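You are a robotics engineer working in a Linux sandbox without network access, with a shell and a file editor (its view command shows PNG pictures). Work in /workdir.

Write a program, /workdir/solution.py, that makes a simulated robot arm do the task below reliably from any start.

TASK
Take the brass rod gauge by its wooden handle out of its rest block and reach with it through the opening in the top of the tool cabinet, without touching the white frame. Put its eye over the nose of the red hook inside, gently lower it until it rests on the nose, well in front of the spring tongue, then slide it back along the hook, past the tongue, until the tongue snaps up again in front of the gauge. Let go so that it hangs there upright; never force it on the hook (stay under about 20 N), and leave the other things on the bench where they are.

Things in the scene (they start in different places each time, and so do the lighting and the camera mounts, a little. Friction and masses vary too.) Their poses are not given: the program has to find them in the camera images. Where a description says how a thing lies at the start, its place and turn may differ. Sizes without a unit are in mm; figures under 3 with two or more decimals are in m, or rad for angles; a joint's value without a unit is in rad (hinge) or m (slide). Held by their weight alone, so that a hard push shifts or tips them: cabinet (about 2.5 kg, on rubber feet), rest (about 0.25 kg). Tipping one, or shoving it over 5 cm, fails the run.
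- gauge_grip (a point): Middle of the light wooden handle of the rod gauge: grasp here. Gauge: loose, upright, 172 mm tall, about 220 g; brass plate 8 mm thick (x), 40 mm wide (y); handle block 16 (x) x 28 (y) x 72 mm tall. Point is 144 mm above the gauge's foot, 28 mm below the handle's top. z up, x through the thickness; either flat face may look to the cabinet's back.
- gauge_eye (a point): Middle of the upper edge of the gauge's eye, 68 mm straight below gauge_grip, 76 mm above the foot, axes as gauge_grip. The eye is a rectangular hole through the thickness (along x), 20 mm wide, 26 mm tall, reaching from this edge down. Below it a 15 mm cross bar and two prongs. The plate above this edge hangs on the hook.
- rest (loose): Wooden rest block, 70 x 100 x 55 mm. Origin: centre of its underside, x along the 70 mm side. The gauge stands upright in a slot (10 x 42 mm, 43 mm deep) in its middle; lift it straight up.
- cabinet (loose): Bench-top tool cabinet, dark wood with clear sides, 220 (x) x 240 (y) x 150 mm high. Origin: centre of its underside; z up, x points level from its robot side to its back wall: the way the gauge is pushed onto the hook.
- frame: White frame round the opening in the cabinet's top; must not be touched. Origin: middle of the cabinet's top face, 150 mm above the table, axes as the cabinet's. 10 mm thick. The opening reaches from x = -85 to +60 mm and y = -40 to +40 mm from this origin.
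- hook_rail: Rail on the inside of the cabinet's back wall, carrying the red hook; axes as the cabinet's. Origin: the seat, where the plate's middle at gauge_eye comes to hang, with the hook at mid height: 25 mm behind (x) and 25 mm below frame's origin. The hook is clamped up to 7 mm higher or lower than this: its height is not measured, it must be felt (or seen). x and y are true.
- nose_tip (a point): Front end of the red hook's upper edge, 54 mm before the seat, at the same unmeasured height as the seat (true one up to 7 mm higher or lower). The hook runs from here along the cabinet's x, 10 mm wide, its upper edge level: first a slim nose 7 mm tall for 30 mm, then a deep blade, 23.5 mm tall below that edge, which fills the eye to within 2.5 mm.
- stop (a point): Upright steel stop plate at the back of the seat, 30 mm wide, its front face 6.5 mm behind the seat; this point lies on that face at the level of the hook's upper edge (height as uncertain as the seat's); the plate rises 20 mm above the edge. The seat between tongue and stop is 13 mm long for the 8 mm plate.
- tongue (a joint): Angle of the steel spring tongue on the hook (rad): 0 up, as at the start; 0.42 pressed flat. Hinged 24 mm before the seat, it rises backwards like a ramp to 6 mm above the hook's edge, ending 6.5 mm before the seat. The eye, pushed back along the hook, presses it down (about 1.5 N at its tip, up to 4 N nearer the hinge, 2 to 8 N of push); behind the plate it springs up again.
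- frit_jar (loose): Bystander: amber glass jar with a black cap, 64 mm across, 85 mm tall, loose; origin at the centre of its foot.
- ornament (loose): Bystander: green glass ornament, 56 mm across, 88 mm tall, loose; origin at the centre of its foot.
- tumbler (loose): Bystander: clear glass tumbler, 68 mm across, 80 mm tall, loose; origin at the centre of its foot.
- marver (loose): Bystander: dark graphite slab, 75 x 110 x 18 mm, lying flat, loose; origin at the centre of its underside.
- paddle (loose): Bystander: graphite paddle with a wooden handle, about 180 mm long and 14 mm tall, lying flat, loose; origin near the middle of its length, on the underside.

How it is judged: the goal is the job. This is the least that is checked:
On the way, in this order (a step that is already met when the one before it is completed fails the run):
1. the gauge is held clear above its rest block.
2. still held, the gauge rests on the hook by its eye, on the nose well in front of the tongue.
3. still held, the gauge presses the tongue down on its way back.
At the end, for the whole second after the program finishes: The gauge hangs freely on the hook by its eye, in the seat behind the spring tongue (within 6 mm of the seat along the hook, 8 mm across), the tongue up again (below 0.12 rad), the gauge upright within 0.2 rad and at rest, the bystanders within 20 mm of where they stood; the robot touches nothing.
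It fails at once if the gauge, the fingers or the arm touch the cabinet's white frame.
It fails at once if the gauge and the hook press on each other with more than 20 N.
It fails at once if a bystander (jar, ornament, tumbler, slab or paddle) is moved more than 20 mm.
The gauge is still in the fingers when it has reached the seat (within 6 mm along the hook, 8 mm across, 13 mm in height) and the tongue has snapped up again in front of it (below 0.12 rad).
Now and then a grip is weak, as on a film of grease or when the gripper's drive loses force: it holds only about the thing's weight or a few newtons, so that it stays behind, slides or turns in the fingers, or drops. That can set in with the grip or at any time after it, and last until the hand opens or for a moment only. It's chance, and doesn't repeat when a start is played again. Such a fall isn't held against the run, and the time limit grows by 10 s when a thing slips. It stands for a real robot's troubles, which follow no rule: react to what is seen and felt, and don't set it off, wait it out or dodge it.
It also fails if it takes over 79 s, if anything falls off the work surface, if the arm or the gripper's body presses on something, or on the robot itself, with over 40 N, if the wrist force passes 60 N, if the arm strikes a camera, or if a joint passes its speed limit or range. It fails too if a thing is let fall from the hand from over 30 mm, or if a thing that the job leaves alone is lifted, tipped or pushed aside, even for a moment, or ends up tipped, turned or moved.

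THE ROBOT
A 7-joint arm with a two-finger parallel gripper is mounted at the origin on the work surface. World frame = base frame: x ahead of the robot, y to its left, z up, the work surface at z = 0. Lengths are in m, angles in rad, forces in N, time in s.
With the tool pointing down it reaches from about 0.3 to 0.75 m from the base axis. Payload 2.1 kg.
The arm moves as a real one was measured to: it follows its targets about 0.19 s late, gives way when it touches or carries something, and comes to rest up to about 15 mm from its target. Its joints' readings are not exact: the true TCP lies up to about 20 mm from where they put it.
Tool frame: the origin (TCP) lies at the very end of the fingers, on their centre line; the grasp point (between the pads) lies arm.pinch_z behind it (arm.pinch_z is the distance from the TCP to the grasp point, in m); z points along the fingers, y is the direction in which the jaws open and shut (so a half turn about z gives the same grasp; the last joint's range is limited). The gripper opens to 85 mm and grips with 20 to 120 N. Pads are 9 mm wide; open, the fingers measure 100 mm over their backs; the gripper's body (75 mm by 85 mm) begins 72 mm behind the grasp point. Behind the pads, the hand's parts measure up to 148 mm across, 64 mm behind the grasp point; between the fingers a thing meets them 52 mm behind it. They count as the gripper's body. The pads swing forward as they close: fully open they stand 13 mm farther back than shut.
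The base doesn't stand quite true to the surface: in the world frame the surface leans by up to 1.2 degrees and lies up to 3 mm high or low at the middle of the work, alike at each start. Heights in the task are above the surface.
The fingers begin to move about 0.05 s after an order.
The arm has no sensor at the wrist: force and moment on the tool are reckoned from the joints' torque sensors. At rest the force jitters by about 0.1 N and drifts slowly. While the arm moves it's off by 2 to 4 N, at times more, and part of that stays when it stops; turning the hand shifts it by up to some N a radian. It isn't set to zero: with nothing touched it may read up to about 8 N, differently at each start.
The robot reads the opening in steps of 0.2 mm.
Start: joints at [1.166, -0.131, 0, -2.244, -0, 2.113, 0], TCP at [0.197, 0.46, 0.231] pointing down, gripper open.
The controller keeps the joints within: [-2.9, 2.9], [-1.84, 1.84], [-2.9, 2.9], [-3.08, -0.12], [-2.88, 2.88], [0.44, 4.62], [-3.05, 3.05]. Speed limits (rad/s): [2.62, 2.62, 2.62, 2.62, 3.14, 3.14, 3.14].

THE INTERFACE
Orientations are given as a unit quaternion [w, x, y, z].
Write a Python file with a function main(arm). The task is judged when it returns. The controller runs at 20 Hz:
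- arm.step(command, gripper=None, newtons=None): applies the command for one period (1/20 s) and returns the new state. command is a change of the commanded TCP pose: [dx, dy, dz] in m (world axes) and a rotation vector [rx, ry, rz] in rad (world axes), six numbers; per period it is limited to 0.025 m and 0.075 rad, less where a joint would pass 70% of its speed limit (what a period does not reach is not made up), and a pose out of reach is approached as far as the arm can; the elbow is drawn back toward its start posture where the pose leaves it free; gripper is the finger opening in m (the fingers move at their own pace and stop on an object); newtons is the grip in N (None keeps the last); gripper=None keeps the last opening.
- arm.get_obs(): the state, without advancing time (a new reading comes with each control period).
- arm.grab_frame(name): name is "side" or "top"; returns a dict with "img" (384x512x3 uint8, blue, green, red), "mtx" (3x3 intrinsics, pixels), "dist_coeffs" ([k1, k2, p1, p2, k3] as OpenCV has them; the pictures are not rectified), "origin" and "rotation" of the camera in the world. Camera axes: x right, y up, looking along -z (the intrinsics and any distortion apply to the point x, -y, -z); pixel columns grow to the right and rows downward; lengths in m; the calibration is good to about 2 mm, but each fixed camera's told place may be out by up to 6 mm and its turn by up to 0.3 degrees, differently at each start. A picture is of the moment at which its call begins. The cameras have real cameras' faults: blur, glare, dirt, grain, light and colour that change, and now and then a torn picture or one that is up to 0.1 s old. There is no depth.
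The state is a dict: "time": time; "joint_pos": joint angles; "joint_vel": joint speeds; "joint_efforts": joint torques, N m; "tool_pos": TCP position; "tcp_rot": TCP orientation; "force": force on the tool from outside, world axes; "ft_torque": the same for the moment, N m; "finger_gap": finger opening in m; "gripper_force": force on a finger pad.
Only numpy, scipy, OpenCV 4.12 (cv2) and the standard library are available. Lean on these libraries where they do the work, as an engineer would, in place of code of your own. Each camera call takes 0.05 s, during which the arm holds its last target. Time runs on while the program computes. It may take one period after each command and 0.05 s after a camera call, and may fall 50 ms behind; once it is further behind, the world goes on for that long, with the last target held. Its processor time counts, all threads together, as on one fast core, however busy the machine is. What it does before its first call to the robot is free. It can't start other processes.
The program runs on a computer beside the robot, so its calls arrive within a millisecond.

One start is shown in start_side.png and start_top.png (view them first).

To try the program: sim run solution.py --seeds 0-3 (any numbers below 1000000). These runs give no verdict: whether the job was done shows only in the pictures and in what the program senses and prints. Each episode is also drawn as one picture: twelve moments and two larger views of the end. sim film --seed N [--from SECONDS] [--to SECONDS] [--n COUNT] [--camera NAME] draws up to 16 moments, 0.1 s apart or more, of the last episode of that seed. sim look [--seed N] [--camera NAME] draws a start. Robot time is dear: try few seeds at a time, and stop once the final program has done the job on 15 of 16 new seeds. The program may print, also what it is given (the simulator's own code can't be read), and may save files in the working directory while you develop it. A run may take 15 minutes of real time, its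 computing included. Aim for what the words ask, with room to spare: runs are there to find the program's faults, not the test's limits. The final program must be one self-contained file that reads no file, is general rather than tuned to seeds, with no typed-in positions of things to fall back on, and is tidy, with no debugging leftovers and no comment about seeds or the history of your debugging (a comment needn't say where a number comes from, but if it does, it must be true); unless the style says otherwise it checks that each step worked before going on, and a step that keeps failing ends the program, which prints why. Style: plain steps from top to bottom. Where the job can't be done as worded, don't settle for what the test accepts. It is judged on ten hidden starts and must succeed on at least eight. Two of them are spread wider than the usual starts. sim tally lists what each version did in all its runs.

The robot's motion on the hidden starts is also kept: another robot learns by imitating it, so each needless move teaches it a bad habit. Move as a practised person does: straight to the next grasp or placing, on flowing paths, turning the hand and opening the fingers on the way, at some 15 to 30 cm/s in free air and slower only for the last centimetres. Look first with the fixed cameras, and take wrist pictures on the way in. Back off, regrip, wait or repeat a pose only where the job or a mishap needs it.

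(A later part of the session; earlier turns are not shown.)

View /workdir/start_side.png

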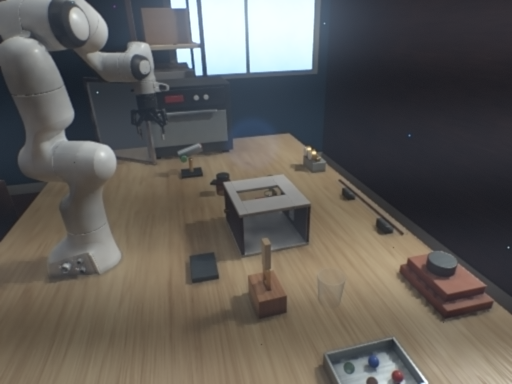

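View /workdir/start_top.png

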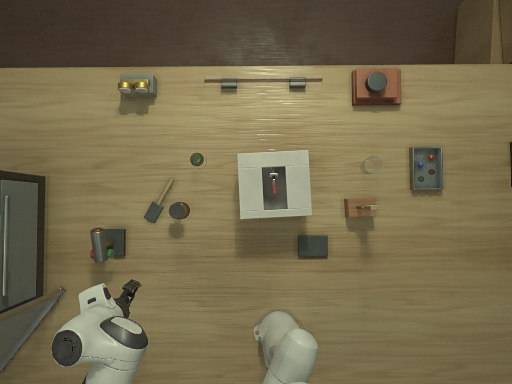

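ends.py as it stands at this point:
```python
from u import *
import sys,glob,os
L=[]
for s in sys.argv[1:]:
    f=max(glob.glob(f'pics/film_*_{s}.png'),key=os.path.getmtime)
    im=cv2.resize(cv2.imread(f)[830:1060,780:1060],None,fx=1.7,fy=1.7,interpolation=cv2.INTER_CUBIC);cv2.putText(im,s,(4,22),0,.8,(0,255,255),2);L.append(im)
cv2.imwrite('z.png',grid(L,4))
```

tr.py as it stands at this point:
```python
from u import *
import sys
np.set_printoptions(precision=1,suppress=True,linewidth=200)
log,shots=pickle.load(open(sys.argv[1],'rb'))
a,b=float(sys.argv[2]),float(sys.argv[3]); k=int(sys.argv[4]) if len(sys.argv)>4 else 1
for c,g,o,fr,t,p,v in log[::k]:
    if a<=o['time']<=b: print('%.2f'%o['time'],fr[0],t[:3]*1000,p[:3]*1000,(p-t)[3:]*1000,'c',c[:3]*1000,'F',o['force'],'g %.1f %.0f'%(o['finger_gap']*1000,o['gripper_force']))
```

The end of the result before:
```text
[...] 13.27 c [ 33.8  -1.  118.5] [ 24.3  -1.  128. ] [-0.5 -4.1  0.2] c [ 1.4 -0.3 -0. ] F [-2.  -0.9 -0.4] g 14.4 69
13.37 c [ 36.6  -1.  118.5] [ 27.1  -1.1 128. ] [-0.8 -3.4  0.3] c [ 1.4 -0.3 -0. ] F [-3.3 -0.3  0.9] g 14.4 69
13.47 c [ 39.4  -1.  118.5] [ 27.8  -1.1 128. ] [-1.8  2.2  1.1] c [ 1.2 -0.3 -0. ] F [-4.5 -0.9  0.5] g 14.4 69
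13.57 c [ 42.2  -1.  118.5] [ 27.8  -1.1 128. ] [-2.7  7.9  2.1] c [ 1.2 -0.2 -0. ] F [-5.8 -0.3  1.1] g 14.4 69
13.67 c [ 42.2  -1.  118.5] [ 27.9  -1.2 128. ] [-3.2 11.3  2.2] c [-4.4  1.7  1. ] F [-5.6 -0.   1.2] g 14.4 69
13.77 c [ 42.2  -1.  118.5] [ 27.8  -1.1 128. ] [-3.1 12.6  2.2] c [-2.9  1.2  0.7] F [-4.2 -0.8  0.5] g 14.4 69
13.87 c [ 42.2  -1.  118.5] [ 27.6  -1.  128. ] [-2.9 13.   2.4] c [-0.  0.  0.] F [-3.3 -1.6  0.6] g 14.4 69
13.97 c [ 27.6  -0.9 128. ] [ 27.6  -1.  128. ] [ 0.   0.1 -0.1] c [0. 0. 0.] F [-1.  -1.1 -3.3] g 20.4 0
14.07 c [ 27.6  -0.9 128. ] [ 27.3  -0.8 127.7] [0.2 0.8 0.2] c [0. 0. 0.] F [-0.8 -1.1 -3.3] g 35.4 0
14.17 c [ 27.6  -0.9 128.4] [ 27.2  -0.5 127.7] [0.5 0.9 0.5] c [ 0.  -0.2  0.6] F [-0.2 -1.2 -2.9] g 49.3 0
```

```bash
cd /workdir && cat > p5.py <<'EOF'

def main(arm):
    robot=survey(arm); reach_for_gauge(robot); grip_gauge(robot)
    print(arm.pinch_z)
    for g in np.arange(0.0140,0.0166,0.0002):
        for _ in range(4): o=arm.step(np.zeros(6),g,70)
        print('%.1f -> %.1f %.1f'%(g*1000,o['finger_gap']*1000,o['gripper_force']))
EOF
cat solution.py p5.py > gapmap.py; sim run gapmap.py --seeds 2 | grep -vE "drawn|printed"
```

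```text
seed 2: ran (7.86 s, 0.31 s of it while the program computed)
  peaks (forces smoothed over 0.04 s; joint_speed as a share of its limit): {'wrist_N': 3.65, 'joint_speed': 0.2}
    0.0187
    14.0 -> 14.4 68.5
    14.2 -> 14.5 67.3
    14.4 -> 14.7 59.7
    14.6 -> 14.9 52.3
    14.8 -> 15.0 45.0
    15.0 -> 15.2 37.8
    15.2 -> 15.3 30.5
    15.4 -> 15.5 23.4
    15.6 -> 15.6 16.6
    15.8 -> 15.8 8.9
    16.0 -> 16.0 3.9
    16.2 -> 16.3 2.1
    16.4 -> 16.4 1.5
1 run
```

```bash
cd /workdir && cat > p6.py <<'EOF'

# fault injection: FAULT=(start condition on robot, gap, ticks (None: until opened), masked)
_step=Rec.step
class F: on=False; done=False; n=0; last=None
def _fstep(s,c,g=None,n=None):
    r=s.robot
    if g is not None: F.last=g
    if FAULT and r is not None and not F.done:
        cond,gap,ticks,masked=FAULT
        if not F.on and cond(r): F.on=True; print('   >> fault on',s.a.get_obs()['time'])
        if F.on:
            F.n+=1
            if (g is not None and g>0.02) or (ticks and F.n>ticks):
                F.on=False;F.done=True; g=F.last; print('   >> fault off',s.a.get_obs()['time'])
            else:
                o=_step(s,c,gap if not(masked and False) else g,n)
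                return _mask(o)
    return _step(s,c,g,n)
def _mask(o):
    if F.on and FAULT[3]:
        o=dict(o); o['gripper_force']=68.; o['finger_gap']=o['finger_gap']-0.0018
    return o
Rec.step=_fstep
Rec.get_obs=lambda s:_mask(s.a.get_obs())
EOF
cat > f.sh <<'EOF'
# usage: sh f.sh seed 'python setting FAULT etc'
cat solution.py p3_dev.py p6.py > fault.py; printf '%s\n' "$2" >> fault.py
sim run fault.py --seeds $1 | grep -vE "drawn|printed"
EOF
sh f.sh 2 'FAULT=(lambda r:r.grasp is not None,0.0168,None,False)'
sh f.sh 13 'FAULT=(lambda r:r.frame=="cabinet" and r.place()[0]>-0.06 and r.place()[2]<0.14 and abs(r.place()[1])<0.01,0.0162,None,False)'
sh f.sh 10 'FAULT=(lambda r:r.frame=="cabinet" and r.place()[0]>-0.06 and r.place()[2]<0.14 and abs(r.place()[1])<0.01,0.0162,None,True)'
python3 ends.py 2 13 10
```

```text
seed 2: ran (17.07 s, 0.32 s of it while the program computed)
  peaks (forces smoothed over 0.04 s; joint_speed as a share of its limit): {'wrist_N': 6.75, 'joint_speed': 0.2}
      grip_gauge          3.97 [ 0.5  0.4 76.2] [ 1.4 -1.4  4.4] g14.4/68  
       >> fault on 3.9667
      carry_into_cabinet  4.07 [-201.5  394.4   87.9] [ 1.8 -1.4  2.6] g16.7/0 False None
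    The grip did not hold; gripping again.
       >> fault off 4.2667
      return_to_handle    4.42 [-1.1  1.8 76.1] [ 2.3 -1.1  2.5] g30.2/0  
      grip_gauge          4.72 [-0.3  0.1 76.2] [ 3.2 -0.7  4.2] g14.4/68  
      carry_into_cabinet  9.12 [-49.6  -0.8 141.8] [ 1.  -0.3 -2.2] g14.4/68 True -0.003000000000000001
      pass_over_nose     10.27 [-21.9   0.4 134.2] [ 0.1 -1.  -3.7] g14.4/68 True 
      centre_eye         11.12 [-15.4   2.7 134. ] [ 0.9 -4.  -3. ] g14.4/68  
      lower_onto_hook    12.12 [-18.8   0.5 128. ] [ 1.3 -1.2  1. ] g14.4/69  
      push_to_stop       14.27 [ 27.6  -1.7 128. ] [-2.9 -0.   1.6] g14.4/69 seated 
    The gauge hangs in the seat.
    saved data/q_23568260839.pkl
1 run
seed 13: ran (14.21 s, 0.31 s of it while the program computed)
  peaks (forces smoothed over 0.04 s; joint_speed as a share of its limit): {'wrist_N': 5.15, 'joint_speed': 0.31}
      grip_gauge          5.91 [ 1.8 -1.  76.2] [ 0.1 -0.   6.6] g14.4/69  
      carry_into_cabinet  9.76 [-50.   -1.7 142. ] [ 2.2 -0.4 -1.1] g14.4/68 True -0.0015000000000000013
       >> fault on 9.8583
      pass_over_nose     10.91 [-21.3   0.7 136.4] [1.9 0.3 0.7] g16.3/0 True 
      centre_eye         10.91 [-21.3   0.7 136.4] [1.9 0.3 0.7] g16.3/0  
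      lower_onto_hook    11.46 [-14.4   0.9 135.1] [1.1 0.7 3.6] g16.3/2  
      push_to_stop       11.51 [-14.4   0.9 135.2] [1.  0.7 3.6] g16.3/2 weak 
    Taking a fresh grip on the hook.
       >> fault off 11.8083
    Stopped: lost the gauge on the hook.
    saved data/q_23590473785.pkl
1 run
seed 10: ran (24.14 s, 0.29 s of it while the program computed)
  peaks (forces smoothed over 0.04 s; joint_speed as a share of its limit): {'wrist_N': 13.72, 'joint_speed': 0.28}
      grip_gauge          6.49 [ 1.8  0.2 76.6] [-1.7  0.2 -0.1] g14.4/68  
      carry_into_cabinet 10.39 [-50.1  -1.  141.9] [-1.4  0.1 -1.5] g14.4/68 True -0.0015000000000000013
       >> fault on 10.4917
      pass_over_nose     11.59 [-21.5   0.5 134.8] [-1.5 -0.9 -0.4] g14.5/68 True 
    The gauge turns in the fingers.
      centre_eye         12.64 [-16.2  15.3 134.8] [-0.4 -0.9  0.3] g14.5/68  
      lower_onto_hook    14.19 [-18.5  11.8 117.5] [-1.4 -0.7  4.9] g14.5/68  
      push_to_stop       15.34 [-16.8  11.8 117. ] [-11.9   1.5   7.3] g14.5/68 stuck 
    The gauge stuck on the hook; setting it down again.
      lower_onto_hook    16.59 [-18.   12.  117.1] [-1.7 -0.2  5. ] g14.5/68  
      push_to_stop       17.74 [-17.   12.3 117. ] [-10.7  -0.6   6.1] g14.5/68 stuck 
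    The gauge stuck on the hook; setting it down again.
      lower_onto_hook    18.99 [-18.   12.3 117.1] [-3.  -1.7  4.7] g14.5/68  
      push_to_stop       20.14 [-17.   12.3 117. ] [-12.1  -1.    6. ] g14.5/68 stuck 
    The gauge stuck on the hook; setting it down again.
      lower_onto_hook    21.39 [-18.   12.3 117.1] [-3.4 -1.9  5.4] g14.5/68  
      push_to_stop       22.54 [-17.   12.3 117. ] [-11.6  -1.1   6.8] g14.5/68 stuck 
    Stopped: the gauge does not go past the tongue.
    saved data/q_23627117347.pkl
1 run
```

```bash
cd /workdir && sim film --seed 13 --from 9.5 --to 14.2 --n 12 --camera side; sim film --seed 10 --from 10.3 --to 16 --n 12 --camera side; python3 tr.py data/q_23590473785.pkl 9.7 14.3 2
```

```text
picture: /workdir/pics/part_3_13.png
picture: /workdir/pics/part_4_10.png
9.76 c [-48.    0.  135.5] [-50.2  -1.8 143.9] [-1.1  1.8 -1.5] c [ 0.1  0.1 -0.9] F [ 0.3  3.2 -0.2] g 14.4 68
9.86 c [-48.    0.  135.5] [-49.9  -1.5 140.2] [-1.1  1.2 -1. ] c [ 0.2  0.1 -0.2] F [0.3 3.8 0. ] g 14.4 68
9.96 c [-47.1   0.  135.5] [-49.9  -1.2 137.5] [-1.   1.8 -0.6] c [-0.4  0.1 -0.1] F [0.6 3.7 0.8] g 16.1 1
10.06 c [-43.6   0.  135.5] [-49.3  -1.  136.7] [-0.9  0.7 -0.3] c [ 1.6 -0.2 -0.2] F [0.2 3.8 2.4] g 16.3 0
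10.16 c [-40.1   0.  135.5] [-48.3  -0.8 137. ] [-0.8 -2.2 -0.1] c [ 1.6 -0.2 -0.3] F [-0.   3.7  2.1] g 16.3 0
10.26 c [-36.6   0.  135.5] [-47.8  -0.7 137.4] [-0.8 -3.3  0. ] c [ 1.6 -0.2 -0.5] F [-0.3  4.1  1.9] g 16.3 0
10.36 c [-33.1   0.  135.5] [-46.2  -0.7 138.4] [-0.7 -5.8  0. ] c [ 1.7 -0.2 -0.8] F [-0.9  4.4  1.9] g 16.3 0
10.46 c [-29.6   0.  135.5] [-43.2  -0.5 138.9] [-0.5 -8.5 -0. ] c [ 1.7 -0.2 -0.5] F [-1.2  4.6  2. ] g 16.3 0
10.56 c [-26.1   0.  135.5] [-39.5  -0.3 138.2] [ -0.4 -10.1  -0. ] c [ 1.8 -0.3 -0. ] F [-1.1  3.5  2.3] g 16.3 0
10.66 c [-22.6   0.  135.5] [-35.1  -0.1 136.6] [ -0.2 -10.9  -0.1] c [ 1.8 -0.3  0.4] F [-0.5  3.3  1.7] g 16.3 0
10.76 c [-19.1   0.  135.5] [-29.2   0.3 136.8] [  0.  -15.1   0.1] c [ 1.8 -0.4 -0.2] F [-0.5  3.6  2.2] g 16.3 1
10.86 c [-15.6   0.  135.5] [-24.7   0.5 136.7] [  0.1 -14.7  -0. ] c [ 1.8 -0.3 -0.2] F [-0.1  4.1  1.8] g 16.3 0
10.96 c [-18.    0.  134.5] [-21.3   0.7 136.4] [ -0.  -10.6   0. ] c [-2.4  0.1 -0.1] F [0.7 4.9 2. ] g 16.3 0
11.06 c [-18.    0.  132.5] [-17.5   0.8 136.1] [-0.1 -7.5 -0. ] c [-0.3 -0.1 -0.9] F [-0.1  4.7  3. ] g 16.3 1
11.16 c [-18.    0.  130.5] [-14.8   0.9 135.5] [-0.1 -7.6 -0.1] c [-0.3 -0.1 -1. ] F [-0.4  4.7  3.9] g 16.3 1
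11.26 c [-18.    0.  128.5] [-14.3   0.9 135.2] [-0.1 -7.7 -0. ] c [-0.1 -0.1 -1. ] F [-0.7  4.8  3.9] g 16.3 1
11.36 c [-18.    0.  128.5] [-14.4   1.  135.2] [-0.1 -7.7 -0.1] c [-0.4 -0.1  0. ] F [-0.7  4.6  4.4] g 16.3 2
11.46 c [-18.    0.  128.5] [-14.4   0.9 135.2] [-0.1 -7.5 -0.1] c [-0.4 -0.1  0. ] F [-0.7  4.7  4.5] g 16.3 2
11.56 c [-16.6   0.  128.5] [-14.4   0.9 135.2] [-0.1 -7.5 -0.1] c [-0.4  0.8  1.3] F [-0.8  4.7  4.5] g 16.3 2
11.66 c [-16.6   0.  128.5] [-14.3   0.9 135.2] [-0.1 -7.5 -0.1] c [-0.6  1.2  2. ] F [-0.7  4.7  3.8] g 16.3 1
11.76 c [-16.6   0.  128.5] [-14.2   1.  135.2] [-0.1 -7.6 -0.1] c [-0.  0.  0.] F [-1.   4.6  3.5] g 16.3 1
11.86 c [-14.2   0.9 135.2] [-14.2   0.9 135.2] [0. 0. 0.] c [0. 0. 0.] F [-0.9  4.5  3.6] g 16.3 1
11.96 c [-14.    0.9 135.1] [-14.    1.  135.3] [-0.  -0.5 -0. ] c [ 0.2 -0.1 -0.2] F [-1.2  4.5  2.2] g 29.1 1
12.06 c [-14.    0.3 133.2] [-14.    1.  135.4] [-0.  -5.3 -0.1] c [-0.1 -0.3 -1.2] F [-0.2  4.4  1.6] g 30.0 1
12.16 c [-14.   0. 132.] [-13.9   0.9 135.4] [-0.1 -8.1 -0.2] c [-0.  -0.1 -0.5] F [-0.6  4.4  1.8] g 30.0 1
12.26 c [-14.   0. 132.] [-14.    1.  135.3] [-0.  -8.  -0.1] c [ 0.  -0.2 -0.6] F [-0.4  4.5  2.7] g 30.0 1
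12.36 c [-14.   0. 132.] [-14.    1.  135.2] [-0.  -7.8 -0.1] c [ 0.1 -0.3 -0.7] F [-0.4  4.6  3.2] g 30.0 1
12.46 c [-14.   0. 132.] [-14.    0.9 135.2] [-0.1 -7.7 -0.1] c [ 0.  -0.2 -0.5] F [-0.4  4.7  4.1] g 30.0 2
12.56 c [-14.   0. 132.] [-14.1   1.  135.1] [-0.  -7.5 -0.1] c [ 0.  -0.1 -0.4] F [-0.3  4.7  4.6] g 30.0 2
12.66 c [-14.   0. 132.] [-14.    0.9 135. ] [-0.1 -7.6 -0.2] c [-0.  -0.1 -0.4] F [-0.1  4.5  5. ] g 30.0 2
12.76 c [-14.   0. 132.] [-13.6   0.8 135. ] [-0.1 -7.6 -0.4] c [-0.1 -0.  -0.4] F [0.  4.6 4.7] g 24.0 2
12.86 c [-14.   0. 132.] [-13.4   0.6 134.9] [-0.2 -7.  -0.6] c [-0.1 -0.  -0.3] F [-0.5  4.3  2.7] g 9.2 0
```

View /workdir/pics/part_3_13.png

View /workdir/pics/part_4_10.png

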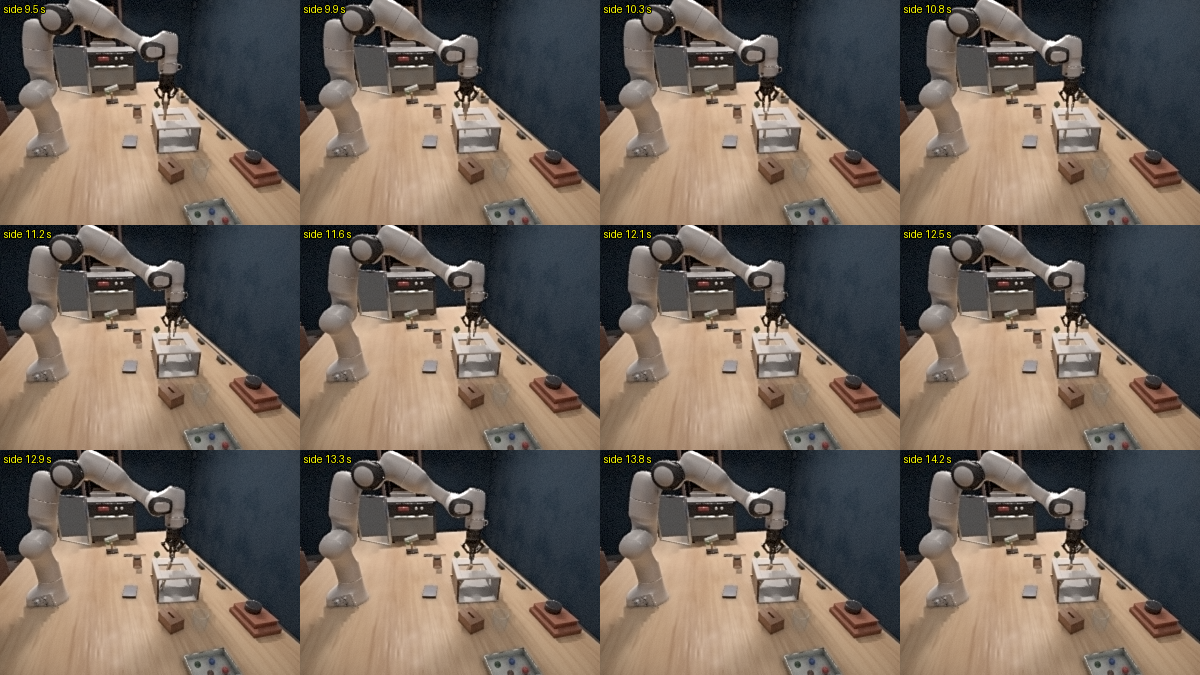

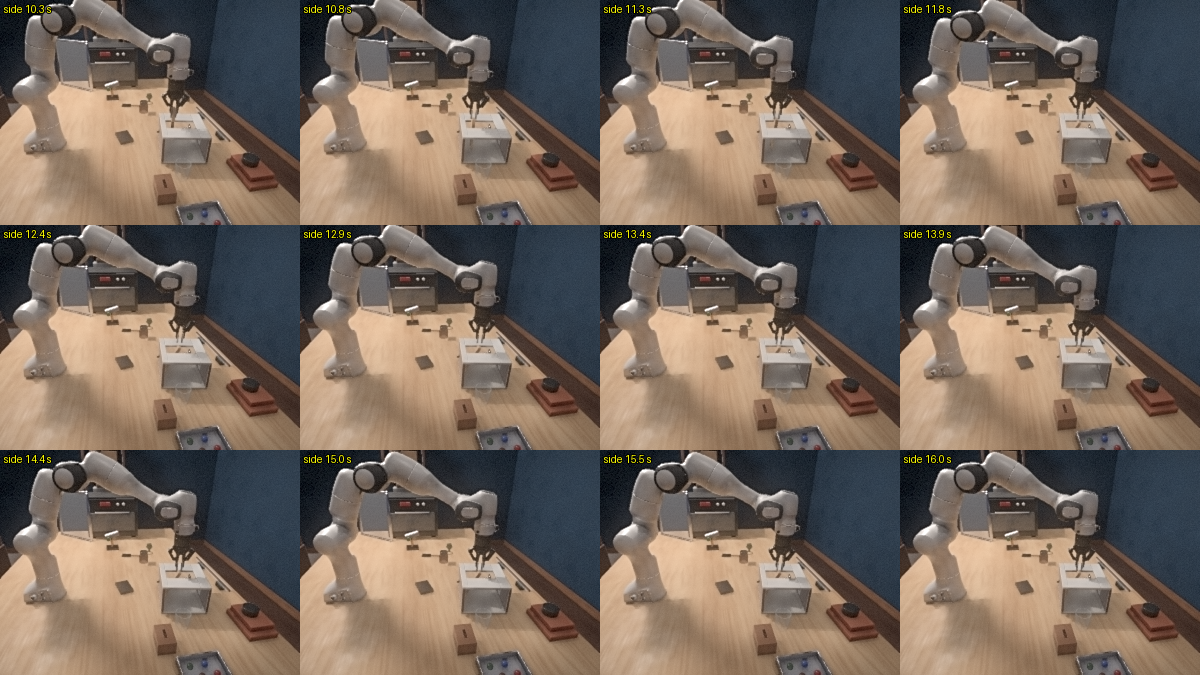

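```bash
cd /workdir && sh f.sh 13 'FAULT=(lambda r:r.frame=="cabinet" and r.place()[0]>-0.06 and r.place()[2]<0.14 and abs(r.place()[1])<0.01,0.01592,None,False)'
sh f.sh 10 'FAULT=(lambda r:r.frame=="cabinet" and r.place()[0]>-0.06 and r.place()[2]<0.14 and abs(r.place()[1])<0.01,0.01592,None,True)'
python3 ends.py 2 13 10
```

```text
seed 13: ran (18.52 s, 0.33 s of it while the program computed)
  peaks (forces smoothed over 0.04 s; joint_speed as a share of its limit): {'wrist_N': 6.52, 'joint_speed': 0.31}
      grip_gauge          5.92 [ 1.8 -1.1 76.2] [ 0.1 -0.   5.9] g14.4/69  
      carry_into_cabinet  9.78 [-50.   -1.7 142. ] [ 2.3 -0.3 -0.9] g14.4/68 True -0.0015000000000000013
       >> fault on 9.875
      pass_over_nose     10.97 [-22.2   0.5 134.3] [ 2.1  0.6 -2.1] g16.0/3 True 
      centre_eye         10.97 [-22.2   0.5 134.3] [ 2.1  0.6 -2.1] g16.0/3  
      lower_onto_hook    12.32 [-16.1   0.7 120.3] [0.4 0.  2.3] g16.0/3  
      push_to_stop       12.38 [-16.1   0.7 120.3] [0.4 0.1 2.4] g16.0/3 weak 
    Taking a fresh grip on the hook.
       >> fault off 12.675
      regrip_on_hook     13.53 [-16.1   0.7 120.4] [ 1.2 -0.4  1.4] g14.4/68  
      push_to_stop       15.72 [ 29.1  -0.2 120.6] [-2.9  0.7  3.9] g14.4/69 seated 
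    The gauge hangs in the seat.
    saved data/q_23682467014.pkl
1 run
seed 10: ran (18.86 s, 0.26 s of it while the program computed)
  peaks (forces smoothed over 0.04 s; joint_speed as a share of its limit): {'wrist_N': 6.07, 'joint_speed': 0.28}
      grip_gauge          6.46 [ 1.8  0.2 76.7] [-1.4  0.3  0. ] g14.4/68  
      carry_into_cabinet 10.36 [-50.1  -1.  141.9] [-1.3 -0.2 -1.8] g14.4/68 True -0.0015000000000000013
       >> fault on 10.4583
      pass_over_nose     11.56 [-22.9   0.5 134.4] [-1.5 -0.9 -2. ] g14.2/68 True 
    The gauge turns in the fingers.
      centre_eye         12.61 [-16.4  14.2 134.3] [-0.4 -0.7 -1.5] g14.2/68  
      lower_onto_hook    13.76 [-17.9  10.4 126.4] [-1.4 -0.   2.4] g14.2/68  
      push_to_stop       15.96 [ 29.7   9.8 126.6] [-4.9 -0.6  1.8] g14.2/68 seated 
       >> fault off 16.2583
    Stopped: let go of the gauge in the seat, but cannot see it hanging upright.
    saved data/q_23708781390.pkl
1 run
```

View /workdir/z.png

```bash
cd /workdir && python3 tr.py data/q_23708781390.pkl 11.5 13.9 1
```

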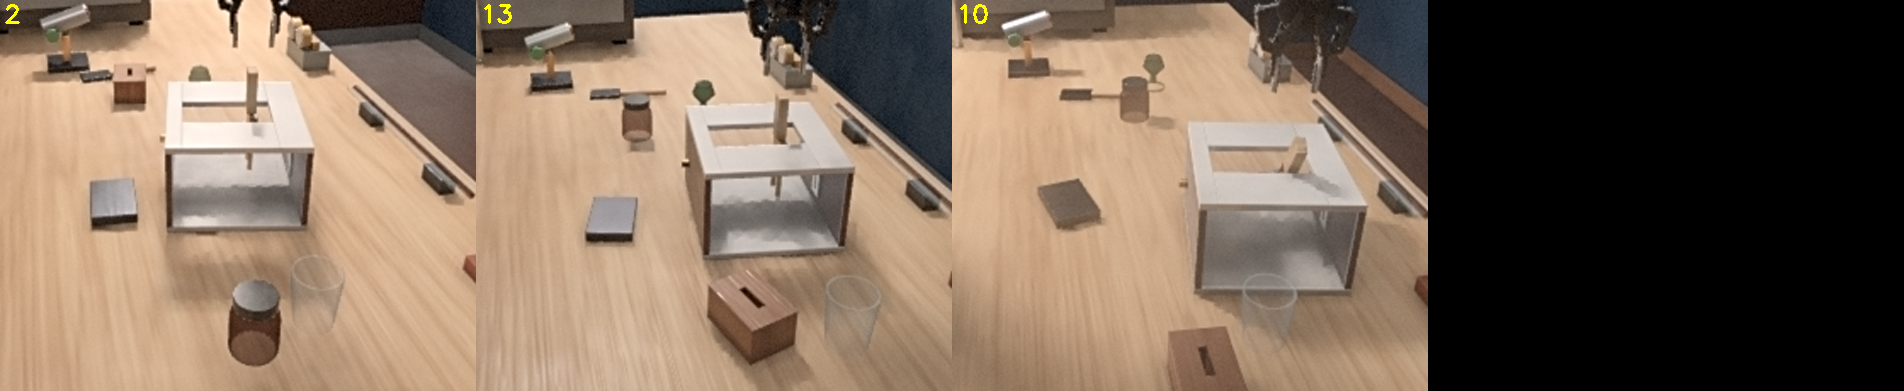

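```text
11.51 c [-13.9   0.  135.5] [-26.8   0.3 134.7] [  0.4 -13.9   1. ] c [ 1.8 -0.4  0.2] F [-0.1  3.1  0.5] g 16.0 5
11.56 c [-12.1   0.  135.5] [-24.7   0.4 134.5] [  0.5 -13.3   1.1] c [ 1.7 -0.4  0.2] F [-0.1  3.1  0.1] g 16.0 5
11.61 c [-18.    2.  135.5] [-22.9   0.5 134.4] [  0.6 -11.6   1.1] c [-1.2  2.5  0.2] F [0.2 3.1 0.3] g 16.0 5
11.66 c [-18.    4.  135.5] [-21.1   0.6 134.4] [ 0.8 -9.5  1.2] c [0.  2.  0.1] F [0.2 3.6 0.6] g 16.0 5
11.71 c [-18.    6.  135.5] [-19.2   0.7 134.5] [ 0.9 -7.7  1.3] c [-0.  2.  0.] F [0.5 3.  0.3] g 16.0 5
11.76 c [-18.    8.  135.5] [-17.6   1.  134.5] [ 1.  -6.6  0.9] c [-0.1  2.1  0.1] F [0.2 2.9 0.4] g 16.0 5
11.81 c [-18.   10.  135.5] [-16.4   1.7 134.4] [ 1.1 -6.   0.5] c [-0.   2.1  0.2] F [0.2 2.8 0. ] g 16.0 5
11.86 c [-18.   12.  135.5] [-15.7   2.9 134.2] [ 1.1 -5.5  0.1] c [0.1 2.  0.2] F [-0.   2.4  0.8] g 16.0 5
11.91 c [-18.   14.  135.5] [-15.4   4.5 134.1] [ 1.1 -5.1 -0.1] c [0.2 2.  0.2] F [-0.4  2.9  0.5] g 16.0 5
11.96 c [-18.   15.  135.5] [-15.5   6.6 134.1] [ 1.2 -4.5 -0.1] c [-0.   1.1  0.2] F [ 0.1  2.5 -0.1] g 16.0 3
12.01 c [-18.   15.  135.5] [-15.6   8.6 134.2] [ 0.6 -3.8  0.1] c [-0.2  0.   0.1] F [ 0.4  3.1 -0.1] g 16.0 3
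12.06 c [-18.   15.  135.5] [-15.7  10.7 134.2] [ 0.2 -3.4  0.4] c [-0.2  0.   0.1] F [0.7 3.  0.1] g 16.0 3
12.11 c [-18.   15.  135.5] [-15.8  12.6 134.2] [-0.1 -3.   0.6] c [-0.2  0.   0.1] F [1.  3.1 0.7] g 16.0 3
12.16 c [-18.   15.  135.5] [-15.8  14.3 134.3] [-0.4 -2.8  0.9] c [-0.2  0.   0.1] F [0.9 3.1 0.4] g 16.0 3
12.21 c [-18.   15.  135.5] [-15.9  15.4 134.3] [-0.5 -2.6  1. ] c [-0.2  0.   0.1] F [0.7 2.7 0.5] g 16.0 3
12.26 c [-18.   15.  135.5] [-15.9  16.  134.3] [-0.5 -2.5  1. ] c [-0.2  0.   0.2] F [0.8 2.6 0.5] g 16.0 3
12.31 c [-18.   15.  135.5] [-15.9  16.2 134.3] [-0.5 -2.4  0.8] c [-0.2  0.   0.2] F [0.8 2.6 0.4] g 16.0 3
12.36 c [-18.   14.3 135.5] [-15.9  16.1 134.3] [-0.6 -2.4  0.6] c [-0.4 -0.8  0.1] F [1.1 2.6 0.4] g 16.0 3
12.41 c [-18.   13.5 135.5] [-16.   15.9 134.3] [-0.7 -2.1  0.4] c [-0.3 -0.8  0.2] F [1.1 2.6 0.7] g 16.0 3
12.46 c [-18.   12.8 135.5] [-16.1  15.8 134.3] [-0.8 -1.8  0.2] c [-0.3 -0.8  0.2] F [1.1 2.7 0.7] g 16.0 3
12.51 c [-18.   12.1 135.5] [-16.2  15.6 134.3] [-0.8 -1.5 -0. ] c [-0.3 -0.8  0.2] F [0.9 2.9 0.8] g 16.0 3
12.56 c [-18.   11.3 135.5] [-16.3  15.3 134.2] [-1.  -1.2 -0.4] c [-0.3 -0.8  0.2] F [0.8 3.2 0.6] g 16.0 3
12.61 c [-18.   10.6 135.5] [-16.4  14.8 134.3] [-1.3 -1.1 -1.1] c [-0.3 -0.8  0.1] F [1.  3.4 0.4] g 16.0 3
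12.66 c [-18.   10.6 134.5] [-16.4  14.2 134.3] [-1.7 -1.  -1.9] c [ 0.2 -0.6 -1.8] F [1.  3.5 0.5] g 16.0 3
12.71 c [-18.   10.6 133.5] [-16.4  13.5 134.3] [-2.1 -1.  -3. ] c [ 0.1 -0.1 -1. ] F [1.2 3.5 0.8] g 16.0 3
12.76 c [-18.   10.6 132.5] [-16.4  12.7 134.3] [-2.5 -1.  -4. ] c [ 0.1 -0.1 -1. ] F [1.1 3.5 1.1] g 16.0 3
12.81 c [-18.   10.6 131.5] [-16.4  11.9 134.3] [-3.  -1.  -5.1] c [ 0.  0. -1.] F [1.4 3.4 1. ] g 16.0 3
12.86 c [-18.   10.6 130.5] [-16.5  11.2 134.3] [-3.4 -0.9 -5.9] c [ 0.   0.1 -1. ] F [1.2 3.3 1.1] g 16.0 3
12.91 c [-18.   10.6 129.5] [-16.4  10.7 134.3] [-3.6 -0.9 -6.6] c [-0.   0.1 -1. ] F [1.2 3.3 1.2] g 16.0 3
12.96 c [-18.   10.6 128.5] [-16.5  10.4 134.3] [-3.8 -0.9 -7. ] c [-0.1  0.1 -1. ] F [1.2 3.4 1.2] g 16.0 3
13.01 c [-18.   10.6 127.5] [-16.5  10.3 134.2] [-3.9 -0.8 -7.2] c [-0.1  0.1 -1. ] F [1.2 3.5 1.2] g 16.0 3
13.06 c [-18.   10.6 126.5] [-16.5  10.3 134.2] [-3.9 -0.8 -7.2] c [-0.1  0.  -1. ] F [1.2 3.5 1.2] g 16.0 3
13.11 c [-18.   10.6 125.5] [-16.6  10.3 134. ] [-3.9 -0.4 -7.2] c [-0.1 -0.  -1. ] F [1.1 3.7 1.5] g 16.0 3
13.16 c [-18.   10.6 124.5] [-16.9  10.3 133.5] [-3.8  0.4 -7.2] c [ 0.1  0.  -1. ] F [1.3 3.8 1.6] g 16.0 3
13.21 c [-18.   10.6 123.5] [-17.3  10.3 132.9] [-3.8  1.5 -7.1] c [ 0.2 -0.1 -1. ] F [0.8 3.4 2.1] g 16.0 3
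13.26 c [-18.   10.6 122.5] [-17.8  10.4 132.1] [-3.8  3.1 -7.1] c [ 0.3 -0.1 -1. ] F [1.3 3.4 1.8] g 16.0 3
13.31 c [-18.   10.6 121.5] [-18.5  10.4 131.2] [-3.8  4.8 -6.7] c [ 0.4 -0.1 -1. ] F [0.9 3.3 1.4] g 16.0 3
13.36 c [-18.   10.6 120.5] [-19.1  10.4 130.1] [-3.7  6.7 -6.1] c [ 0.5 -0.1 -1. ] F [1.1 3.2 0.9] g 16.0 3
13.41 c [-18.   10.6 119.5] [-19.8  10.5 129.1] [-3.7  8.6 -5.4] c [ 0.5 -0.1 -1. ] F [1.1 3.3 0.7] g 16.0 3
13.46 c [-18.   10.6 118.5] [-20.4  10.5 128.1] [-3.6 10.4 -4.8] c [ 0.6 -0.1 -1. ] F [1.2 3.4 0.9] g 16.0 3
13.51 c [-18.   10.6 117.5] [-20.8  10.5 127.2] [-3.6 11.6 -4.2] c [ 0.5 -0.1 -1. ] F [0.2 4.1 5.7] g 16.0 3
13.56 c [-18.   10.6 116.5] [-20.7  10.4 126.4] [-3.6 11.2 -3.8] c [ 0.2 -0.  -1. ] F [0.9 4.1 3.6] g 16.0 3
13.61 c [-18.   10.6 116.5] [-20.1  10.4 126.5] [-3.6  9.3 -3.4] c [-0.2  0.   0. ] F [0.5 3.9 3.8] g 16.0 3
13.66 c [-18.   10.6 116.5] [-19.3  10.4 126.4] [-3.7  6.7 -3.1] c [-0.4  0.1  0. ] F [0.1 4.  4.7] g 16.0 3
13.71 c [-18.   10.6 116.5] [-18.6  10.4 126.4] [-3.7  4.5 -2.7] c [-0.4  0.1  0. ] F [0.1 4.  4.3] g 16.0 3
13.76 c [-18.   10.6 116.5] [-18.1  10.4 126.4] [-3.7  3.  -2.5] c [-0.3  0.1  0. ] F [0.1 4.  4.6] g 16.0 3
13.81 c [-16.6  10.6 116.5] [-17.9  10.4 126.4] [-3.7  2.4 -2.2] c [ 1.1 -0.2  0.2] F [0.1 4.  4.6] g 16.0 3
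13.86 c [-15.2  10.6 116.5] [-17.9  10.4 126.4] [-3.7  2.4 -1.8] c [ 1.1 -0.2  0. ] F [0.1 3.9 4.6] g 16.0 3
```

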